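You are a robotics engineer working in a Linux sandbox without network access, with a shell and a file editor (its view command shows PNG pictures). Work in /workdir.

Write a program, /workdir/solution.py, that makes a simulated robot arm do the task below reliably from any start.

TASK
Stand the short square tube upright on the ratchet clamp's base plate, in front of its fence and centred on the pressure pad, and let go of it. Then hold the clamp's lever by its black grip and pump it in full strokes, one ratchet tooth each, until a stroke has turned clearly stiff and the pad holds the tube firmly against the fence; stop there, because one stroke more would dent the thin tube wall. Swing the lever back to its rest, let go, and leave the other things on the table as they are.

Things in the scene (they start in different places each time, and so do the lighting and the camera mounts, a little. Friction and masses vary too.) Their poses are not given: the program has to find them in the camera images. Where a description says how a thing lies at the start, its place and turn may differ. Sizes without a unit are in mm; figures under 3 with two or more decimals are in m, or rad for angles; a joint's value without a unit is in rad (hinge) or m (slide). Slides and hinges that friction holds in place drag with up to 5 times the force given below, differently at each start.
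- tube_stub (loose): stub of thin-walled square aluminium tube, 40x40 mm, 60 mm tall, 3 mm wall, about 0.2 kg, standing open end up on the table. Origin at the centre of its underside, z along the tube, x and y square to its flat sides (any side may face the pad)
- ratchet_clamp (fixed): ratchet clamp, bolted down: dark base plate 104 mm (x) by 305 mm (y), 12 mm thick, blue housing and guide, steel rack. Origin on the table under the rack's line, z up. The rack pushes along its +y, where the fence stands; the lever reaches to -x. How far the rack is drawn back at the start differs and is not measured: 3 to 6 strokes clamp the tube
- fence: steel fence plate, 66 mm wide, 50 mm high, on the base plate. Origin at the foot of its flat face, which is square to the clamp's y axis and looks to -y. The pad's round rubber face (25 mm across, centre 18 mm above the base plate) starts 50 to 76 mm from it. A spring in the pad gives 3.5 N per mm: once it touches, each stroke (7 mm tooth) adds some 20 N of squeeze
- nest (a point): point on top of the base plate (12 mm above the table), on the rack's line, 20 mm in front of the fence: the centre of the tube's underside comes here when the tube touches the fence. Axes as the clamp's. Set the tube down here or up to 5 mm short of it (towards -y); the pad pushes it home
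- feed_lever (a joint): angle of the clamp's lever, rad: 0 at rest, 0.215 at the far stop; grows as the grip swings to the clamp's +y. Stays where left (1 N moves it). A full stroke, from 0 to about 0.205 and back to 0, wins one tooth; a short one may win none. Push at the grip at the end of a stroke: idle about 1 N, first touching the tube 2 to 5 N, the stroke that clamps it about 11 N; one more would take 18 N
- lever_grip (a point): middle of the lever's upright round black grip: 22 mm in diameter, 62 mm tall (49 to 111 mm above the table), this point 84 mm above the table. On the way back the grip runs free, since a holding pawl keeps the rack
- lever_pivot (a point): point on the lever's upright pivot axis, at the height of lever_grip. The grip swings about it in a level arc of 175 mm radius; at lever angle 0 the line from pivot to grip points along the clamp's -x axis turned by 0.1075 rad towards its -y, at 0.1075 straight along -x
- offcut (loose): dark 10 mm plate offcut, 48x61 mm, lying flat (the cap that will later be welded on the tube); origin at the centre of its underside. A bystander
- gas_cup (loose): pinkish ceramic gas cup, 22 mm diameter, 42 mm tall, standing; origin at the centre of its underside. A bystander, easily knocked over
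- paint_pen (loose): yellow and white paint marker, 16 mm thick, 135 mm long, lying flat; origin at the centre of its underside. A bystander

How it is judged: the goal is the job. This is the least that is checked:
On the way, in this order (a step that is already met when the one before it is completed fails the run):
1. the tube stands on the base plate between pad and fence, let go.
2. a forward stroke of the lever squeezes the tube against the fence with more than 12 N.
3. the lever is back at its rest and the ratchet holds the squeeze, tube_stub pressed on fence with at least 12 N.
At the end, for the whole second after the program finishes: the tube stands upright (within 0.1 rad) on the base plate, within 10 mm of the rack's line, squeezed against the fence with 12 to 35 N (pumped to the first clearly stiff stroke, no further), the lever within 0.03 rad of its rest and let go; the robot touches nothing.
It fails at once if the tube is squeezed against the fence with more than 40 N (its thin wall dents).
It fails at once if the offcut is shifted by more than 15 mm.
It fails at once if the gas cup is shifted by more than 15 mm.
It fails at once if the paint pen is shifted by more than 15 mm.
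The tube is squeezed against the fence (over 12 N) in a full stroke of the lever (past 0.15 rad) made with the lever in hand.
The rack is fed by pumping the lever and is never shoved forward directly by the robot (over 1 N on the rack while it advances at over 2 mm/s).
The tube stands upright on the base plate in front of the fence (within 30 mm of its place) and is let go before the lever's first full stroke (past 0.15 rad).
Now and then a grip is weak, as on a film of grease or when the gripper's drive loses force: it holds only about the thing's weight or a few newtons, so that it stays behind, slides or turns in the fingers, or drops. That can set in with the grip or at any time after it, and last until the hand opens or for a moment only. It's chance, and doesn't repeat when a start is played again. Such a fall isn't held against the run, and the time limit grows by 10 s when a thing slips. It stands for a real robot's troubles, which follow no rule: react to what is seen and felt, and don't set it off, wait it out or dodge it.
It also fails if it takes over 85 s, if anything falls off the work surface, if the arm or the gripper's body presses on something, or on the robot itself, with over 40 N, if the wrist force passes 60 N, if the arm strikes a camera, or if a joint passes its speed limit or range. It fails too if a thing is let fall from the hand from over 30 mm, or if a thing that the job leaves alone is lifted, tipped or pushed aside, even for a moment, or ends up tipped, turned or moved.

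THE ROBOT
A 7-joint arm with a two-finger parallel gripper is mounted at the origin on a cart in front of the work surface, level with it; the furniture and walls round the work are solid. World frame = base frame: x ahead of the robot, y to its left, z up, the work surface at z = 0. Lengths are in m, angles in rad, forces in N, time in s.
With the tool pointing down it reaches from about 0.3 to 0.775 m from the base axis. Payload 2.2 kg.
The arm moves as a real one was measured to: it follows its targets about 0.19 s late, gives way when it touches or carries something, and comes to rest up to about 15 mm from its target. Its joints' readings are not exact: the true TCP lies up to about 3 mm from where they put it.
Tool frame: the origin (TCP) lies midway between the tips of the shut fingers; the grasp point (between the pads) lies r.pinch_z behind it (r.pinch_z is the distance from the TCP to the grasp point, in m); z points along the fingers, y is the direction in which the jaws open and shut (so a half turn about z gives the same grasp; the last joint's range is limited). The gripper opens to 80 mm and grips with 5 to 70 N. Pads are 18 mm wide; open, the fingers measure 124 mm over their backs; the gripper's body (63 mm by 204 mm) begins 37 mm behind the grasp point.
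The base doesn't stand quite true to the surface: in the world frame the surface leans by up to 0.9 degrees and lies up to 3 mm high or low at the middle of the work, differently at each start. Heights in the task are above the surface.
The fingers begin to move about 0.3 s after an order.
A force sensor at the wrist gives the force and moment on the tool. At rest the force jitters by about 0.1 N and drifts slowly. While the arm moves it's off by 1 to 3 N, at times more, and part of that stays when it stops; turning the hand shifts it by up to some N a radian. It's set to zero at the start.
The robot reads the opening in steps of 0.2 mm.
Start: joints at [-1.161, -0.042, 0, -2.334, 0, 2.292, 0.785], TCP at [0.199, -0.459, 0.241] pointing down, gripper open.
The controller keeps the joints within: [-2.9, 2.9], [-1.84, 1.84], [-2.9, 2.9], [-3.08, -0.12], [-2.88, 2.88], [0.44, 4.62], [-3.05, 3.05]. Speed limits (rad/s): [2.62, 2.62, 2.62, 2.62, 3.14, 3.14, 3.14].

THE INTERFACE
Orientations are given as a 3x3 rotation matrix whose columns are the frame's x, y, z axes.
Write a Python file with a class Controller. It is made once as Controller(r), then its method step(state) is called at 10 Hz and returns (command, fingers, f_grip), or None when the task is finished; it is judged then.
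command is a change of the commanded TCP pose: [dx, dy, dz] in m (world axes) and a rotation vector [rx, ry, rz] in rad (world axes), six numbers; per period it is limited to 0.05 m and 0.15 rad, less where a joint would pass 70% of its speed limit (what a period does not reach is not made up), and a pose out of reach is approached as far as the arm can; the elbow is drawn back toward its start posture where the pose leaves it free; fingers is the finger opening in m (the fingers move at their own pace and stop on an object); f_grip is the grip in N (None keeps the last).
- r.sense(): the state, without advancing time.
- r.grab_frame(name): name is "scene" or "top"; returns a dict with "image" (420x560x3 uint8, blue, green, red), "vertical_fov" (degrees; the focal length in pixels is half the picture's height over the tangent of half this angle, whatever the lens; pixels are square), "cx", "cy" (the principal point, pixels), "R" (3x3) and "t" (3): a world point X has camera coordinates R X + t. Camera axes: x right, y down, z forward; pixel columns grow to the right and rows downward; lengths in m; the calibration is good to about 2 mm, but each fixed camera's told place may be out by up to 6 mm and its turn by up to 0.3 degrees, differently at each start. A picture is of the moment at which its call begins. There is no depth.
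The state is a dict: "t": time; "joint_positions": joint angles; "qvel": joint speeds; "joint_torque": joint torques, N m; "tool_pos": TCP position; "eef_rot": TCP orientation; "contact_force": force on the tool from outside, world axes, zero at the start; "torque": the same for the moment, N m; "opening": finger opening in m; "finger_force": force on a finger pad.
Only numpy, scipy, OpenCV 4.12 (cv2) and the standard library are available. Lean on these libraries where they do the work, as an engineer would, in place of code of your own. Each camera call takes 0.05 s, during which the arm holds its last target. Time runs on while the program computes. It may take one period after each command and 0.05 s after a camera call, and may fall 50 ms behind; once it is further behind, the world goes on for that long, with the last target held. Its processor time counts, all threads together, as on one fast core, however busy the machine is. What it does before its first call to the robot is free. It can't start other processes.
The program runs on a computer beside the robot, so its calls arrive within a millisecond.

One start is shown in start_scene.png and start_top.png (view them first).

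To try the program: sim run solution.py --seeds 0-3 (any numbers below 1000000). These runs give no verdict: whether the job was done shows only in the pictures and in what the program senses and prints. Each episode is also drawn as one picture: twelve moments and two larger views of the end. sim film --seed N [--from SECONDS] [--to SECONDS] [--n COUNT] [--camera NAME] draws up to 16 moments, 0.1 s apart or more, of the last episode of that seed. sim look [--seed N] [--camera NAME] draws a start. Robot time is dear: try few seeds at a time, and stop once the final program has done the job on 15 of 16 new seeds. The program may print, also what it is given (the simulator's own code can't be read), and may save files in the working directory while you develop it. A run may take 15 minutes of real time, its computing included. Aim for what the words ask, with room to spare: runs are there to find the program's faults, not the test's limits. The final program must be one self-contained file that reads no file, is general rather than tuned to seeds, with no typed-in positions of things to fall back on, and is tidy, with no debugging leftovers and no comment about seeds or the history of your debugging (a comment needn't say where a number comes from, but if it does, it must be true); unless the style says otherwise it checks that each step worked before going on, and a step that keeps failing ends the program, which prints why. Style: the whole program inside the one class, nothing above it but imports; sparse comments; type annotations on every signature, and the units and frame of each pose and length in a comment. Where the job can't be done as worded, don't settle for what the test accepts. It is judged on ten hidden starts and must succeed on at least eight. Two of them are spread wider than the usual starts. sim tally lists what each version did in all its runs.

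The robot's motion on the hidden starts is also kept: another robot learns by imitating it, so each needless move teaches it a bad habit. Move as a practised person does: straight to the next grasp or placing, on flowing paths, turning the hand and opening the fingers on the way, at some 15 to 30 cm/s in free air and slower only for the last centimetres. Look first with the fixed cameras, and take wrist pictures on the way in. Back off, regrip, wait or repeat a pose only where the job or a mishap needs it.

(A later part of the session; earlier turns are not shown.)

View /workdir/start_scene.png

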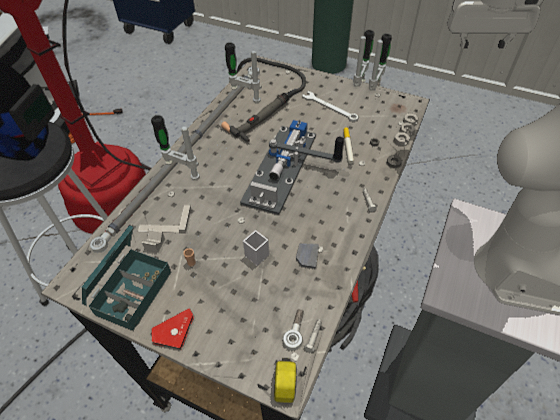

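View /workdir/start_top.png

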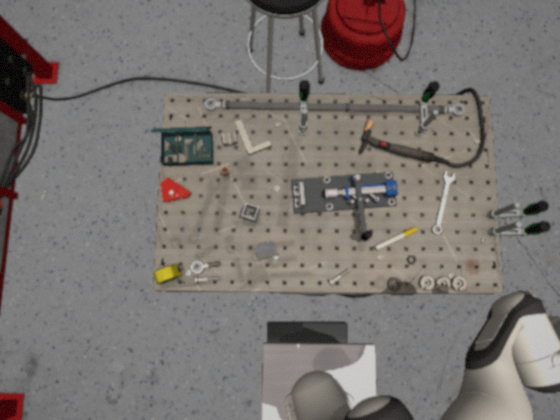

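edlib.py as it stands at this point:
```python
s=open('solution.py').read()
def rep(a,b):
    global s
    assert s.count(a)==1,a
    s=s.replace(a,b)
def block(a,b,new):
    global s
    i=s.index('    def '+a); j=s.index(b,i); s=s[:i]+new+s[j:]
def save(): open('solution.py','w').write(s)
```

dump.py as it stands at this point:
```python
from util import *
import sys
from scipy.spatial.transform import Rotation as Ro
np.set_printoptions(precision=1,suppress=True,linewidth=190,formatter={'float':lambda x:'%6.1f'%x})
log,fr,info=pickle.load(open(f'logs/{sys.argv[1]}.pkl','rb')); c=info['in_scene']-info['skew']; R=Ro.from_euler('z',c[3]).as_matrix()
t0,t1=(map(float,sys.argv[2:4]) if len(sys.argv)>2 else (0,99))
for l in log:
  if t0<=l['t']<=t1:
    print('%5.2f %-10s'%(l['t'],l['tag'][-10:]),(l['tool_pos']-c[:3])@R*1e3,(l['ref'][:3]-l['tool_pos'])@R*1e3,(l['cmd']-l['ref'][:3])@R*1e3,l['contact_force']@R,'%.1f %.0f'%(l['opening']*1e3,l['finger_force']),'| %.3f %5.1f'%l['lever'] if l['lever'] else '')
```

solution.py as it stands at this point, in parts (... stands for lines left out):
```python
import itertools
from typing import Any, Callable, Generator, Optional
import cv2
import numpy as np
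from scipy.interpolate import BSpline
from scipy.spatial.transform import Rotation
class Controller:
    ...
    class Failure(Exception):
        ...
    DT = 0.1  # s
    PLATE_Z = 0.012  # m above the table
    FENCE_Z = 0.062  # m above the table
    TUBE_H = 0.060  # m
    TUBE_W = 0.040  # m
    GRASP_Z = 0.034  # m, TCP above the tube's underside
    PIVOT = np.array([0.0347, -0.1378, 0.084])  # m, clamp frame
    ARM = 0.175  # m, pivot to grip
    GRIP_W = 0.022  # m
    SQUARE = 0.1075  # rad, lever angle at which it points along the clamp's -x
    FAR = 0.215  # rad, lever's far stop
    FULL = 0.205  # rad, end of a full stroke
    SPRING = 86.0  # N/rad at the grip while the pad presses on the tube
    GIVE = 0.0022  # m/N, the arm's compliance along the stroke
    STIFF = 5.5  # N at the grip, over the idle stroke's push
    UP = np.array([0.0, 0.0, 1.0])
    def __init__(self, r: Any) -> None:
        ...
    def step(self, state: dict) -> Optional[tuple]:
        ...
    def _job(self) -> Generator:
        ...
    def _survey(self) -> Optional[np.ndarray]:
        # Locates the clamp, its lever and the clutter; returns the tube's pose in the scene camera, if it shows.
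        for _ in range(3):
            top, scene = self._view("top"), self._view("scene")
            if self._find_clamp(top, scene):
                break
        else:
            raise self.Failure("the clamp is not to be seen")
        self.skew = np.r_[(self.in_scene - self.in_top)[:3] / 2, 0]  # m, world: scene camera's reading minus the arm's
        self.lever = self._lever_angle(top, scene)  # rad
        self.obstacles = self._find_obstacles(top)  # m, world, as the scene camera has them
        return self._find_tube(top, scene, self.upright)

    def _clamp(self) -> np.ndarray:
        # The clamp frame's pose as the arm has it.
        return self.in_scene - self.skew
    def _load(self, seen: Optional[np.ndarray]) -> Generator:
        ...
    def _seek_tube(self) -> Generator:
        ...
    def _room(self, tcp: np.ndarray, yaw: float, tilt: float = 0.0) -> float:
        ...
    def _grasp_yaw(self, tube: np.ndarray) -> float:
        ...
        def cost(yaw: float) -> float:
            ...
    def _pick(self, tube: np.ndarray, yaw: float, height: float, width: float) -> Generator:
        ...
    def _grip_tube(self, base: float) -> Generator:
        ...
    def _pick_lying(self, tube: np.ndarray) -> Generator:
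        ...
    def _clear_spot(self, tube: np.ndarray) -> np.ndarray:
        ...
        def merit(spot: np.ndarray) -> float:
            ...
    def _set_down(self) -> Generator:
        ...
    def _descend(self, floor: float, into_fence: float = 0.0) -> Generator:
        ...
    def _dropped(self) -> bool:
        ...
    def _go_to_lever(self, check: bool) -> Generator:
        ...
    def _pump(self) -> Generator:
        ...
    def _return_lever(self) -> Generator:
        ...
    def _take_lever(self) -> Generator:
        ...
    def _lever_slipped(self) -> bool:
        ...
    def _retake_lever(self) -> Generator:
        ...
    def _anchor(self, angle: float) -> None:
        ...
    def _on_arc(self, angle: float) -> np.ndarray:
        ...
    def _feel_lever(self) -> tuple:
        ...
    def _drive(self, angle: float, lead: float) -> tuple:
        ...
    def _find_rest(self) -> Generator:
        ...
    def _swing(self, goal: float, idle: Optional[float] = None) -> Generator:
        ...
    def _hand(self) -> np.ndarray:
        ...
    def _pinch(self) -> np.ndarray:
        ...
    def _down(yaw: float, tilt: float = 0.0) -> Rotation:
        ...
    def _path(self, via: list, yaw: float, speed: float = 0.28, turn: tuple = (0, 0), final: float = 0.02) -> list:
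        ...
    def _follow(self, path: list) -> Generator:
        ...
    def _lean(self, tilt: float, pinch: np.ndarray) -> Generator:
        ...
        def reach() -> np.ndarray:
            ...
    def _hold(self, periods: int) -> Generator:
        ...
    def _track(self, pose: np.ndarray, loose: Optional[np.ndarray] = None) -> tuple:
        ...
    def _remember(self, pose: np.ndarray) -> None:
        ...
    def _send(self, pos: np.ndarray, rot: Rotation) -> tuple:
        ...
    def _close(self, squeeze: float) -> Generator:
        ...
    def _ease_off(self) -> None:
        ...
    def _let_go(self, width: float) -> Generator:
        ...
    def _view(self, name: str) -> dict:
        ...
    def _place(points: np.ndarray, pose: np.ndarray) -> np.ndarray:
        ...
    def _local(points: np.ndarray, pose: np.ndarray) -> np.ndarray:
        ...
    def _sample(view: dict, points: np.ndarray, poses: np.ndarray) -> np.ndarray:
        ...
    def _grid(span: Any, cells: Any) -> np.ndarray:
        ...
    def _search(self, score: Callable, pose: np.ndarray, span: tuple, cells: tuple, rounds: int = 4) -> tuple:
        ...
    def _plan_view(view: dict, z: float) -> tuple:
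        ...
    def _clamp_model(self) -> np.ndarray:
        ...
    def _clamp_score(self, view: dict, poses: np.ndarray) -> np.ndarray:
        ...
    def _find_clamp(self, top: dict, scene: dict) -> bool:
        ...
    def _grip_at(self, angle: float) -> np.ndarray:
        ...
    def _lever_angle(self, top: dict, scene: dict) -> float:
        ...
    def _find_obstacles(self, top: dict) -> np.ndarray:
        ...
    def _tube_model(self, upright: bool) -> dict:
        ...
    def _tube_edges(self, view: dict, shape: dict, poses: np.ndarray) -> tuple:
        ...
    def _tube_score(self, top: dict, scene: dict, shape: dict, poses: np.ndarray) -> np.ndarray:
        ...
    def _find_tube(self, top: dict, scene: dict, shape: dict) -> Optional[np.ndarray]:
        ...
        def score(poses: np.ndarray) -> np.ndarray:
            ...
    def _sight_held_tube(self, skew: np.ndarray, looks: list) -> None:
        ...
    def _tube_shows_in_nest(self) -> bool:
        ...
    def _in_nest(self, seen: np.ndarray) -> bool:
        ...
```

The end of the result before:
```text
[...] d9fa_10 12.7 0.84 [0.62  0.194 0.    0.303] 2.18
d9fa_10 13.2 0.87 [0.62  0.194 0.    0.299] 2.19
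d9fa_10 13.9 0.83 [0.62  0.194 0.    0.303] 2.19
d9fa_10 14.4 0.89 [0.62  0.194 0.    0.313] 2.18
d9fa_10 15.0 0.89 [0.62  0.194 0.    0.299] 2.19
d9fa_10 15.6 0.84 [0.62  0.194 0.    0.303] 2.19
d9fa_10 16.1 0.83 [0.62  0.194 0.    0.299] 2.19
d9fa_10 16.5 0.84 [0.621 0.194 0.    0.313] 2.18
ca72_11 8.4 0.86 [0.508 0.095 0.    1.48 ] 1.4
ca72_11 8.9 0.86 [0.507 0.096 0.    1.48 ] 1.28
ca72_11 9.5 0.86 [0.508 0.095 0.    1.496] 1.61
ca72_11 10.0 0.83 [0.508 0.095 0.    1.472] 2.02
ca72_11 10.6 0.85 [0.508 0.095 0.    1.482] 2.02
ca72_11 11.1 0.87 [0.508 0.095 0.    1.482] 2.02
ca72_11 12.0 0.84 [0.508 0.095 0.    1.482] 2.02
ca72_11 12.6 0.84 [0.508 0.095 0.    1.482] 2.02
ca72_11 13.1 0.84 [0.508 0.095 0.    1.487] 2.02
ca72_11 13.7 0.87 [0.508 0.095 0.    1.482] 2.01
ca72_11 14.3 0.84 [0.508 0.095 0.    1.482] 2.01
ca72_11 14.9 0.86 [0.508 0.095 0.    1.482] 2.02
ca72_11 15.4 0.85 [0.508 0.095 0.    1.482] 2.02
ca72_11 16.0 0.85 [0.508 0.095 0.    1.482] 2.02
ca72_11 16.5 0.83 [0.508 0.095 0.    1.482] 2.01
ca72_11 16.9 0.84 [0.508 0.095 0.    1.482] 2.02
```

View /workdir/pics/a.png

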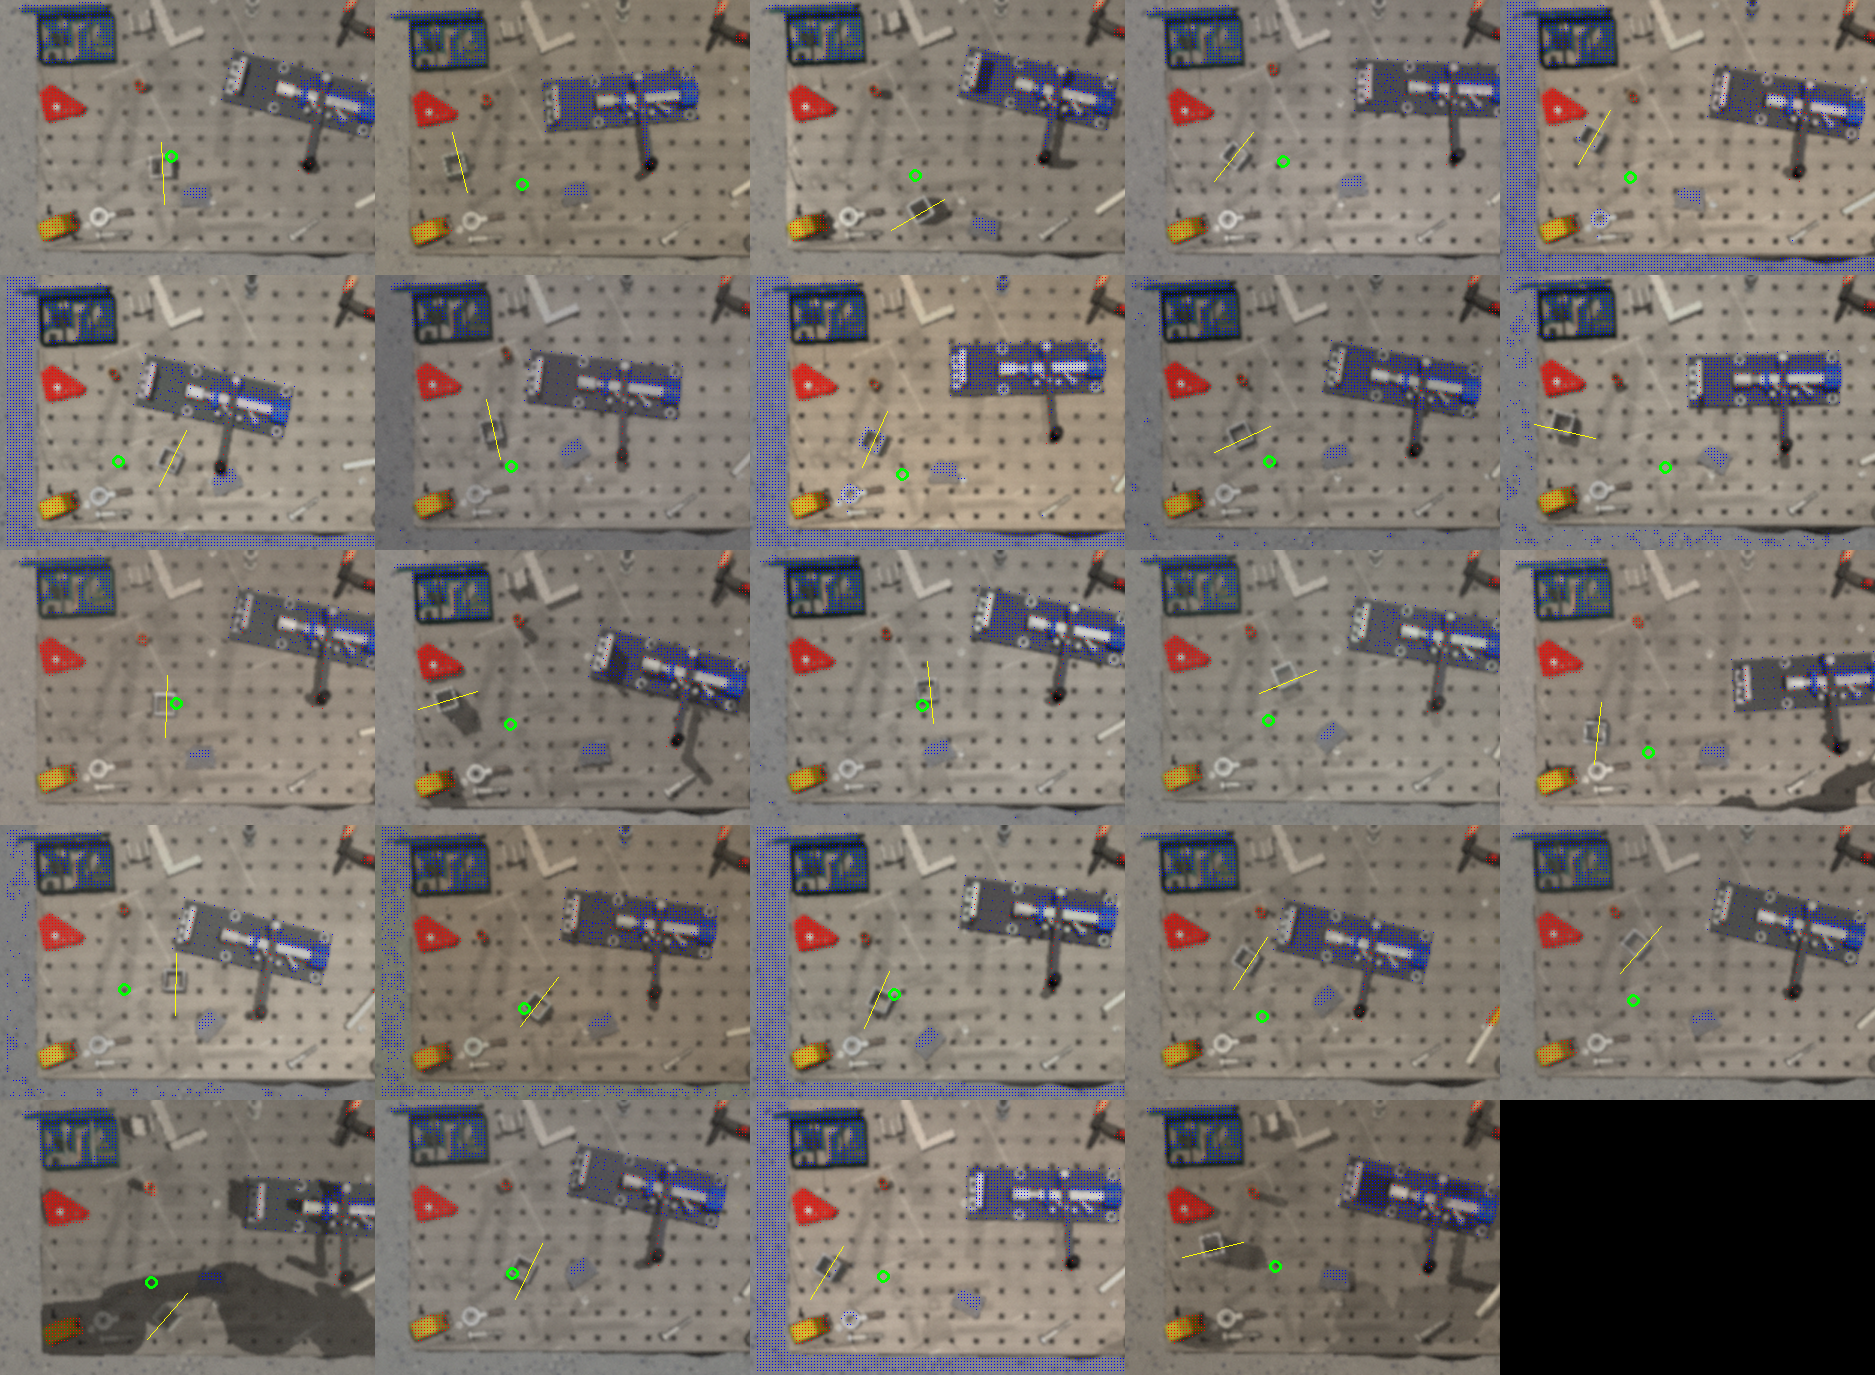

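```bash
cd /workdir; cat > ed4.py <<'E'
from edlib import *
rep("""        self.obstacles = self._find_obstacles(top)  # m, world, as the scene camera has them
        return self._find_tube(top, scene, self.upright)
""","""        self.obstacles = self._find_obstacles(top)  # m, world, as the scene camera has them
        seen = self._find_tube(top, scene, self.upright)
        if seen is not None:
            self.obstacles = self.obstacles[np.linalg.norm(self.obstacles - seen[:3], axis=1) > 0.042]
        return seen
""")
save()
E
python3 ed4.py; for w in "7 11" "8 16"; do set -- $w; (cat solution.py wrap.txt; echo "WHEN=$2"; cat inj.txt) > dev_inj.py; sim run dev_inj.py --seeds $1; done
```

```text
seed 7: ran (23.68 s, 0.13 s of it while the program computed)
  peaks (forces smoothed over 0.04 s; joint_speed as a share of its limit): {'wrist_N': 15.98, 'joint_speed': 0.46}
  printed:
    Stroke 1: 5.4 N
    Stroke 2: 7.7 N
    Stroke 3: 15.8 N
    LOG d9fa_12 dskew [-4.  -2.9] placed [  2.6  -1.6   2.4 176.1] q 1.71 fit 2.23
seed 7 drawn, picture: /workdir/pics/film_37_7.png
1 run
seed 8: ran (25.36 s, 0.11 s of it while the program computed)
  peaks (forces smoothed over 0.04 s; joint_speed as a share of its limit): {'wrist_N': 15.3, 'joint_speed': 0.33}
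  printed:
    Stroke 1: 4.0 N
    Stroke 2: 2.4 N
    Stroke 3: 6.0 N
    Stroke 4: 14.3 N
    LOG ca72_13 dskew [ 0.3 -2. ] placed [  3.5   0.4   3.6 164. ] q 1.74 fit 3.26
seed 8 drawn, picture: /workdir/pics/film_38_8.png
1 run
```

```bash
cd /workdir; sed -i "s/tag=='set_down'/tag=='load\/set_down'/; s/tag.startswith('set_down')/'set_down' in tag/" inj.txt; for w in "7 11" "8 16"; do set -- $w; (cat solution.py wrap.txt; echo "WHEN=$2"; cat inj.txt) > dev_inj.py; sim run dev_inj.py --seeds $1; done; python3 dump.py ca72_13 6.5 10
```

```text
seed 7: ran (43.06 s, 0.36 s of it while the program computed)
  peaks (forces smoothed over 0.04 s; joint_speed as a share of its limit): {'wrist_N': 14.92, 'joint_speed': 0.46}
  printed:
    The tube slipped out of the fingers.
    The tube lies on its side.
    Stroke 1: 5.0 N
    Stroke 2: 6.3 N
    Stroke 3: 14.0 N
    LOG d9fa_14 dskew [-0.4 -2.6] placed [ -0.5  -1.6   0.  170.2] q 1.76 fit 1.90
seed 7 drawn, picture: /workdir/pics/film_39_7.png
1 run
seed 8: ran (46.7 s, 0.75 s of it while the program computed)
  peaks (forces smoothed over 0.04 s; joint_speed as a share of its limit): {'wrist_N': 15.31, 'joint_speed': 0.42}
  printed:
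    The tube slipped out of the fingers.
    The tube lies on its side.
    Stroke 1: 2.9 N
    Stroke 2: 2.9 N
    Stroke 3: 6.1 N
    Stroke 4: 13.5 N
    LOG ca72_15 dskew [-0.5 -2.2] placed [  4.    0.7   0.  163.7] q 1.93 fit 3.07
seed 8 drawn, picture: /workdir/pics/film_40_8.png
1 run
 6.51 d/set_down [ -94.9  126.3  139.4] [  34.1  -41.9   -1.6] [   0.8   -1.0    3.3] [   5.9    2.6   -1.7] 39.9 40 
 6.61 d/set_down [ -85.3  105.8  139.2] [  36.3  -39.1   -3.0] [   2.2    1.3    2.9] [   6.1    4.3   -1.3] 39.9 40 
 6.71 d/set_down [ -74.9   89.1  139.3] [  37.4  -39.8   -5.4] [   3.6    2.1    2.1] [   6.5    3.7   -2.0] 39.9 40 
 6.81 d/set_down [ -63.6   74.6  138.9] [  36.3  -40.9   -8.2] [   4.7    1.6    1.2] [   3.9    4.3   -1.8] 39.9 40 
 6.91 d/set_down [ -51.7   60.2  137.5] [  33.2  -39.9  -10.7] [   5.4    0.8    0.5] [   4.6    5.0   -1.1] 39.9 40 
 7.01 d/set_down [ -39.7   44.8  134.5] [  29.2  -33.4  -12.5] [   5.7    0.5    0.2] [   5.8    5.8   -1.3] 39.9 40 
 7.16 d/set_down [ -24.2   22.6  127.6] [  19.4  -19.8  -11.4] [   5.4    1.7    0.8] [   5.9    4.1   -1.5] 39.9 40 
 7.26 d/set_down [ -17.0   12.8  122.8] [  15.8  -15.6  -13.1] [   5.3    2.4    1.3] [   4.9    4.2   -3.3] 39.9 40 
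 7.41 d/set_down [  -8.4    3.7  115.8] [   9.0   -9.0  -12.5] [   4.3    3.1    1.7] [   4.0    3.9   -2.2] 39.9 40 
 7.51 d/set_down [  -5.0    0.2  111.4] [   5.0   -6.2  -12.8] [   2.6    3.9    1.9] [   5.6    5.0   -0.7] 39.9 40 
 7.66 wn/descend [  -2.7   -3.1  104.4] [   2.7   -2.9  -10.7] [   3.6    4.0    1.9] [   4.9    5.6   -2.0] 39.9 40 
 7.76 wn/descend [  -3.3   -3.7  100.2] [   3.3   -2.3  -11.5] [   4.6    3.5    1.9] [   5.3    5.7   -1.5] 39.9 40 
 7.86 wn/descend [  -4.7   -3.8   96.4] [   4.7   -2.2  -12.8] [   5.7    3.1    1.8] [   4.8    5.1   -1.7] 39.9 40 
 7.96 wn/descend [  -4.9   -3.8   92.8] [   4.9   -2.2  -14.1] [   6.5    2.7    1.4] [   4.6    5.1   -1.6] 39.9 40 
 8.06 wn/descend [  -4.3   -4.1   88.5] [   4.3   -1.5  -14.9] [   7.0    3.9    0.9] [   5.0    5.0   -1.9] 39.9 40 
 8.16 wn/descend [  -3.6   -4.6   83.5] [   3.6    1.3  -14.9] [   7.2    5.4    0.7] [   5.0    4.2   -2.0] 39.9 40 
 8.26 wn/descend [  -3.0   -4.8   78.0] [   3.0    3.8  -14.4] [   7.5    5.4    0.8] [   5.2    4.6   -2.6] 39.9 40 
 8.36 wn/descend [  -2.6   -4.1   72.4] [   2.6    5.3  -13.8] [   7.7    5.4    0.9] [   5.3    5.2   -2.1] 39.9 40 
 8.46 wn/descend [  -2.2   -2.2   67.1] [   2.2    5.8  -13.4] [   7.9    5.4    1.1] [   5.5    5.2   -2.2] 39.9 40 
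 8.56 wn/descend [  -2.0    0.5   62.1] [   2.0    3.5  -10.9] [   8.1    3.9    1.8] [   4.3    4.8   -1.8] 39.9 40 
 8.66 wn/descend [  -1.6    0.8   57.5] [   1.6    3.2   -8.8] [   8.3    3.5    1.8] [   4.8    2.8   -1.3] 39.9 40 
 8.76 wn/descend [  -1.2    0.7   53.5] [   1.2    3.3   -7.4] [   8.3    3.5    1.8] [   4.9    4.3   -1.7] 39.9 40 
 8.86 wn/descend [  -0.8    0.7   50.6] [   0.8    3.3   -7.0] [   8.3    3.5    1.6] [   5.2    4.3   -1.4] 39.9 40 
 8.96 wn/descend [  -0.5    0.7   48.4] [   0.5    3.3   -7.2] [   8.3    3.5    1.5] [   5.8    3.6   -1.4] 39.9 40 
 9.06 wn/descend [  -0.4    0.7   46.2] [   0.4    3.3   -7.6] [   8.3    3.5    1.2] [   5.6    3.8   -1.6] 39.9 40 
 9.16 wn/descend [  -0.2    0.8   44.2] [   0.2    3.2   -8.0] [   8.2    3.5    0.9] [   3.7    3.4    5.8] 39.9 40 
 9.26 own/let_go [   0.6    0.8   44.2] [   0.0    0.0    0.0] [   4.1    1.7    1.7] [   4.2    3.8    2.0] 39.9 40 
 9.36 own/let_go [   0.9    0.8   44.2] [  -0.3    0.0    0.0] [   3.9    1.7    1.7] [   4.3    4.4    2.6] 39.9 40 
 9.46 own/let_go [   1.0    0.6   44.2] [  -0.4    0.2   -0.0] [   3.8    1.8    1.7] [   4.4    5.5    1.6] 39.9 40 
 9.56 own/let_go [   1.1    0.6   44.3] [  -0.5    0.3   -0.1] [   3.7    1.9    1.7] [   4.3    5.4    1.3] 39.9 40 
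 9.66 own/let_go [   1.1    0.4   44.3] [  -0.6    0.4   -0.1] [   3.6    2.0    1.7] [   4.7    5.1    0.1] 45.9 0 
 9.76 o_to_lever [   1.2    0.1   44.2] [  -0.6    0.7    6.1] [   3.5    2.2    4.6] [   4.9    5.2   -0.1] 55.6 0 
 9.86 o_to_lever [   1.2   -0.0   44.2] [  -0.6    0.9   17.3] [   3.4    2.4    5.0] [   4.9    5.1   -0.3] 65.4 0 
 9.96 o_to_lever [   1.5    0.1   44.9] [  -0.9    0.7   32.7] [   3.2    2.5    6.3] [   5.2    5.2   -0.4] 73.9 0
```

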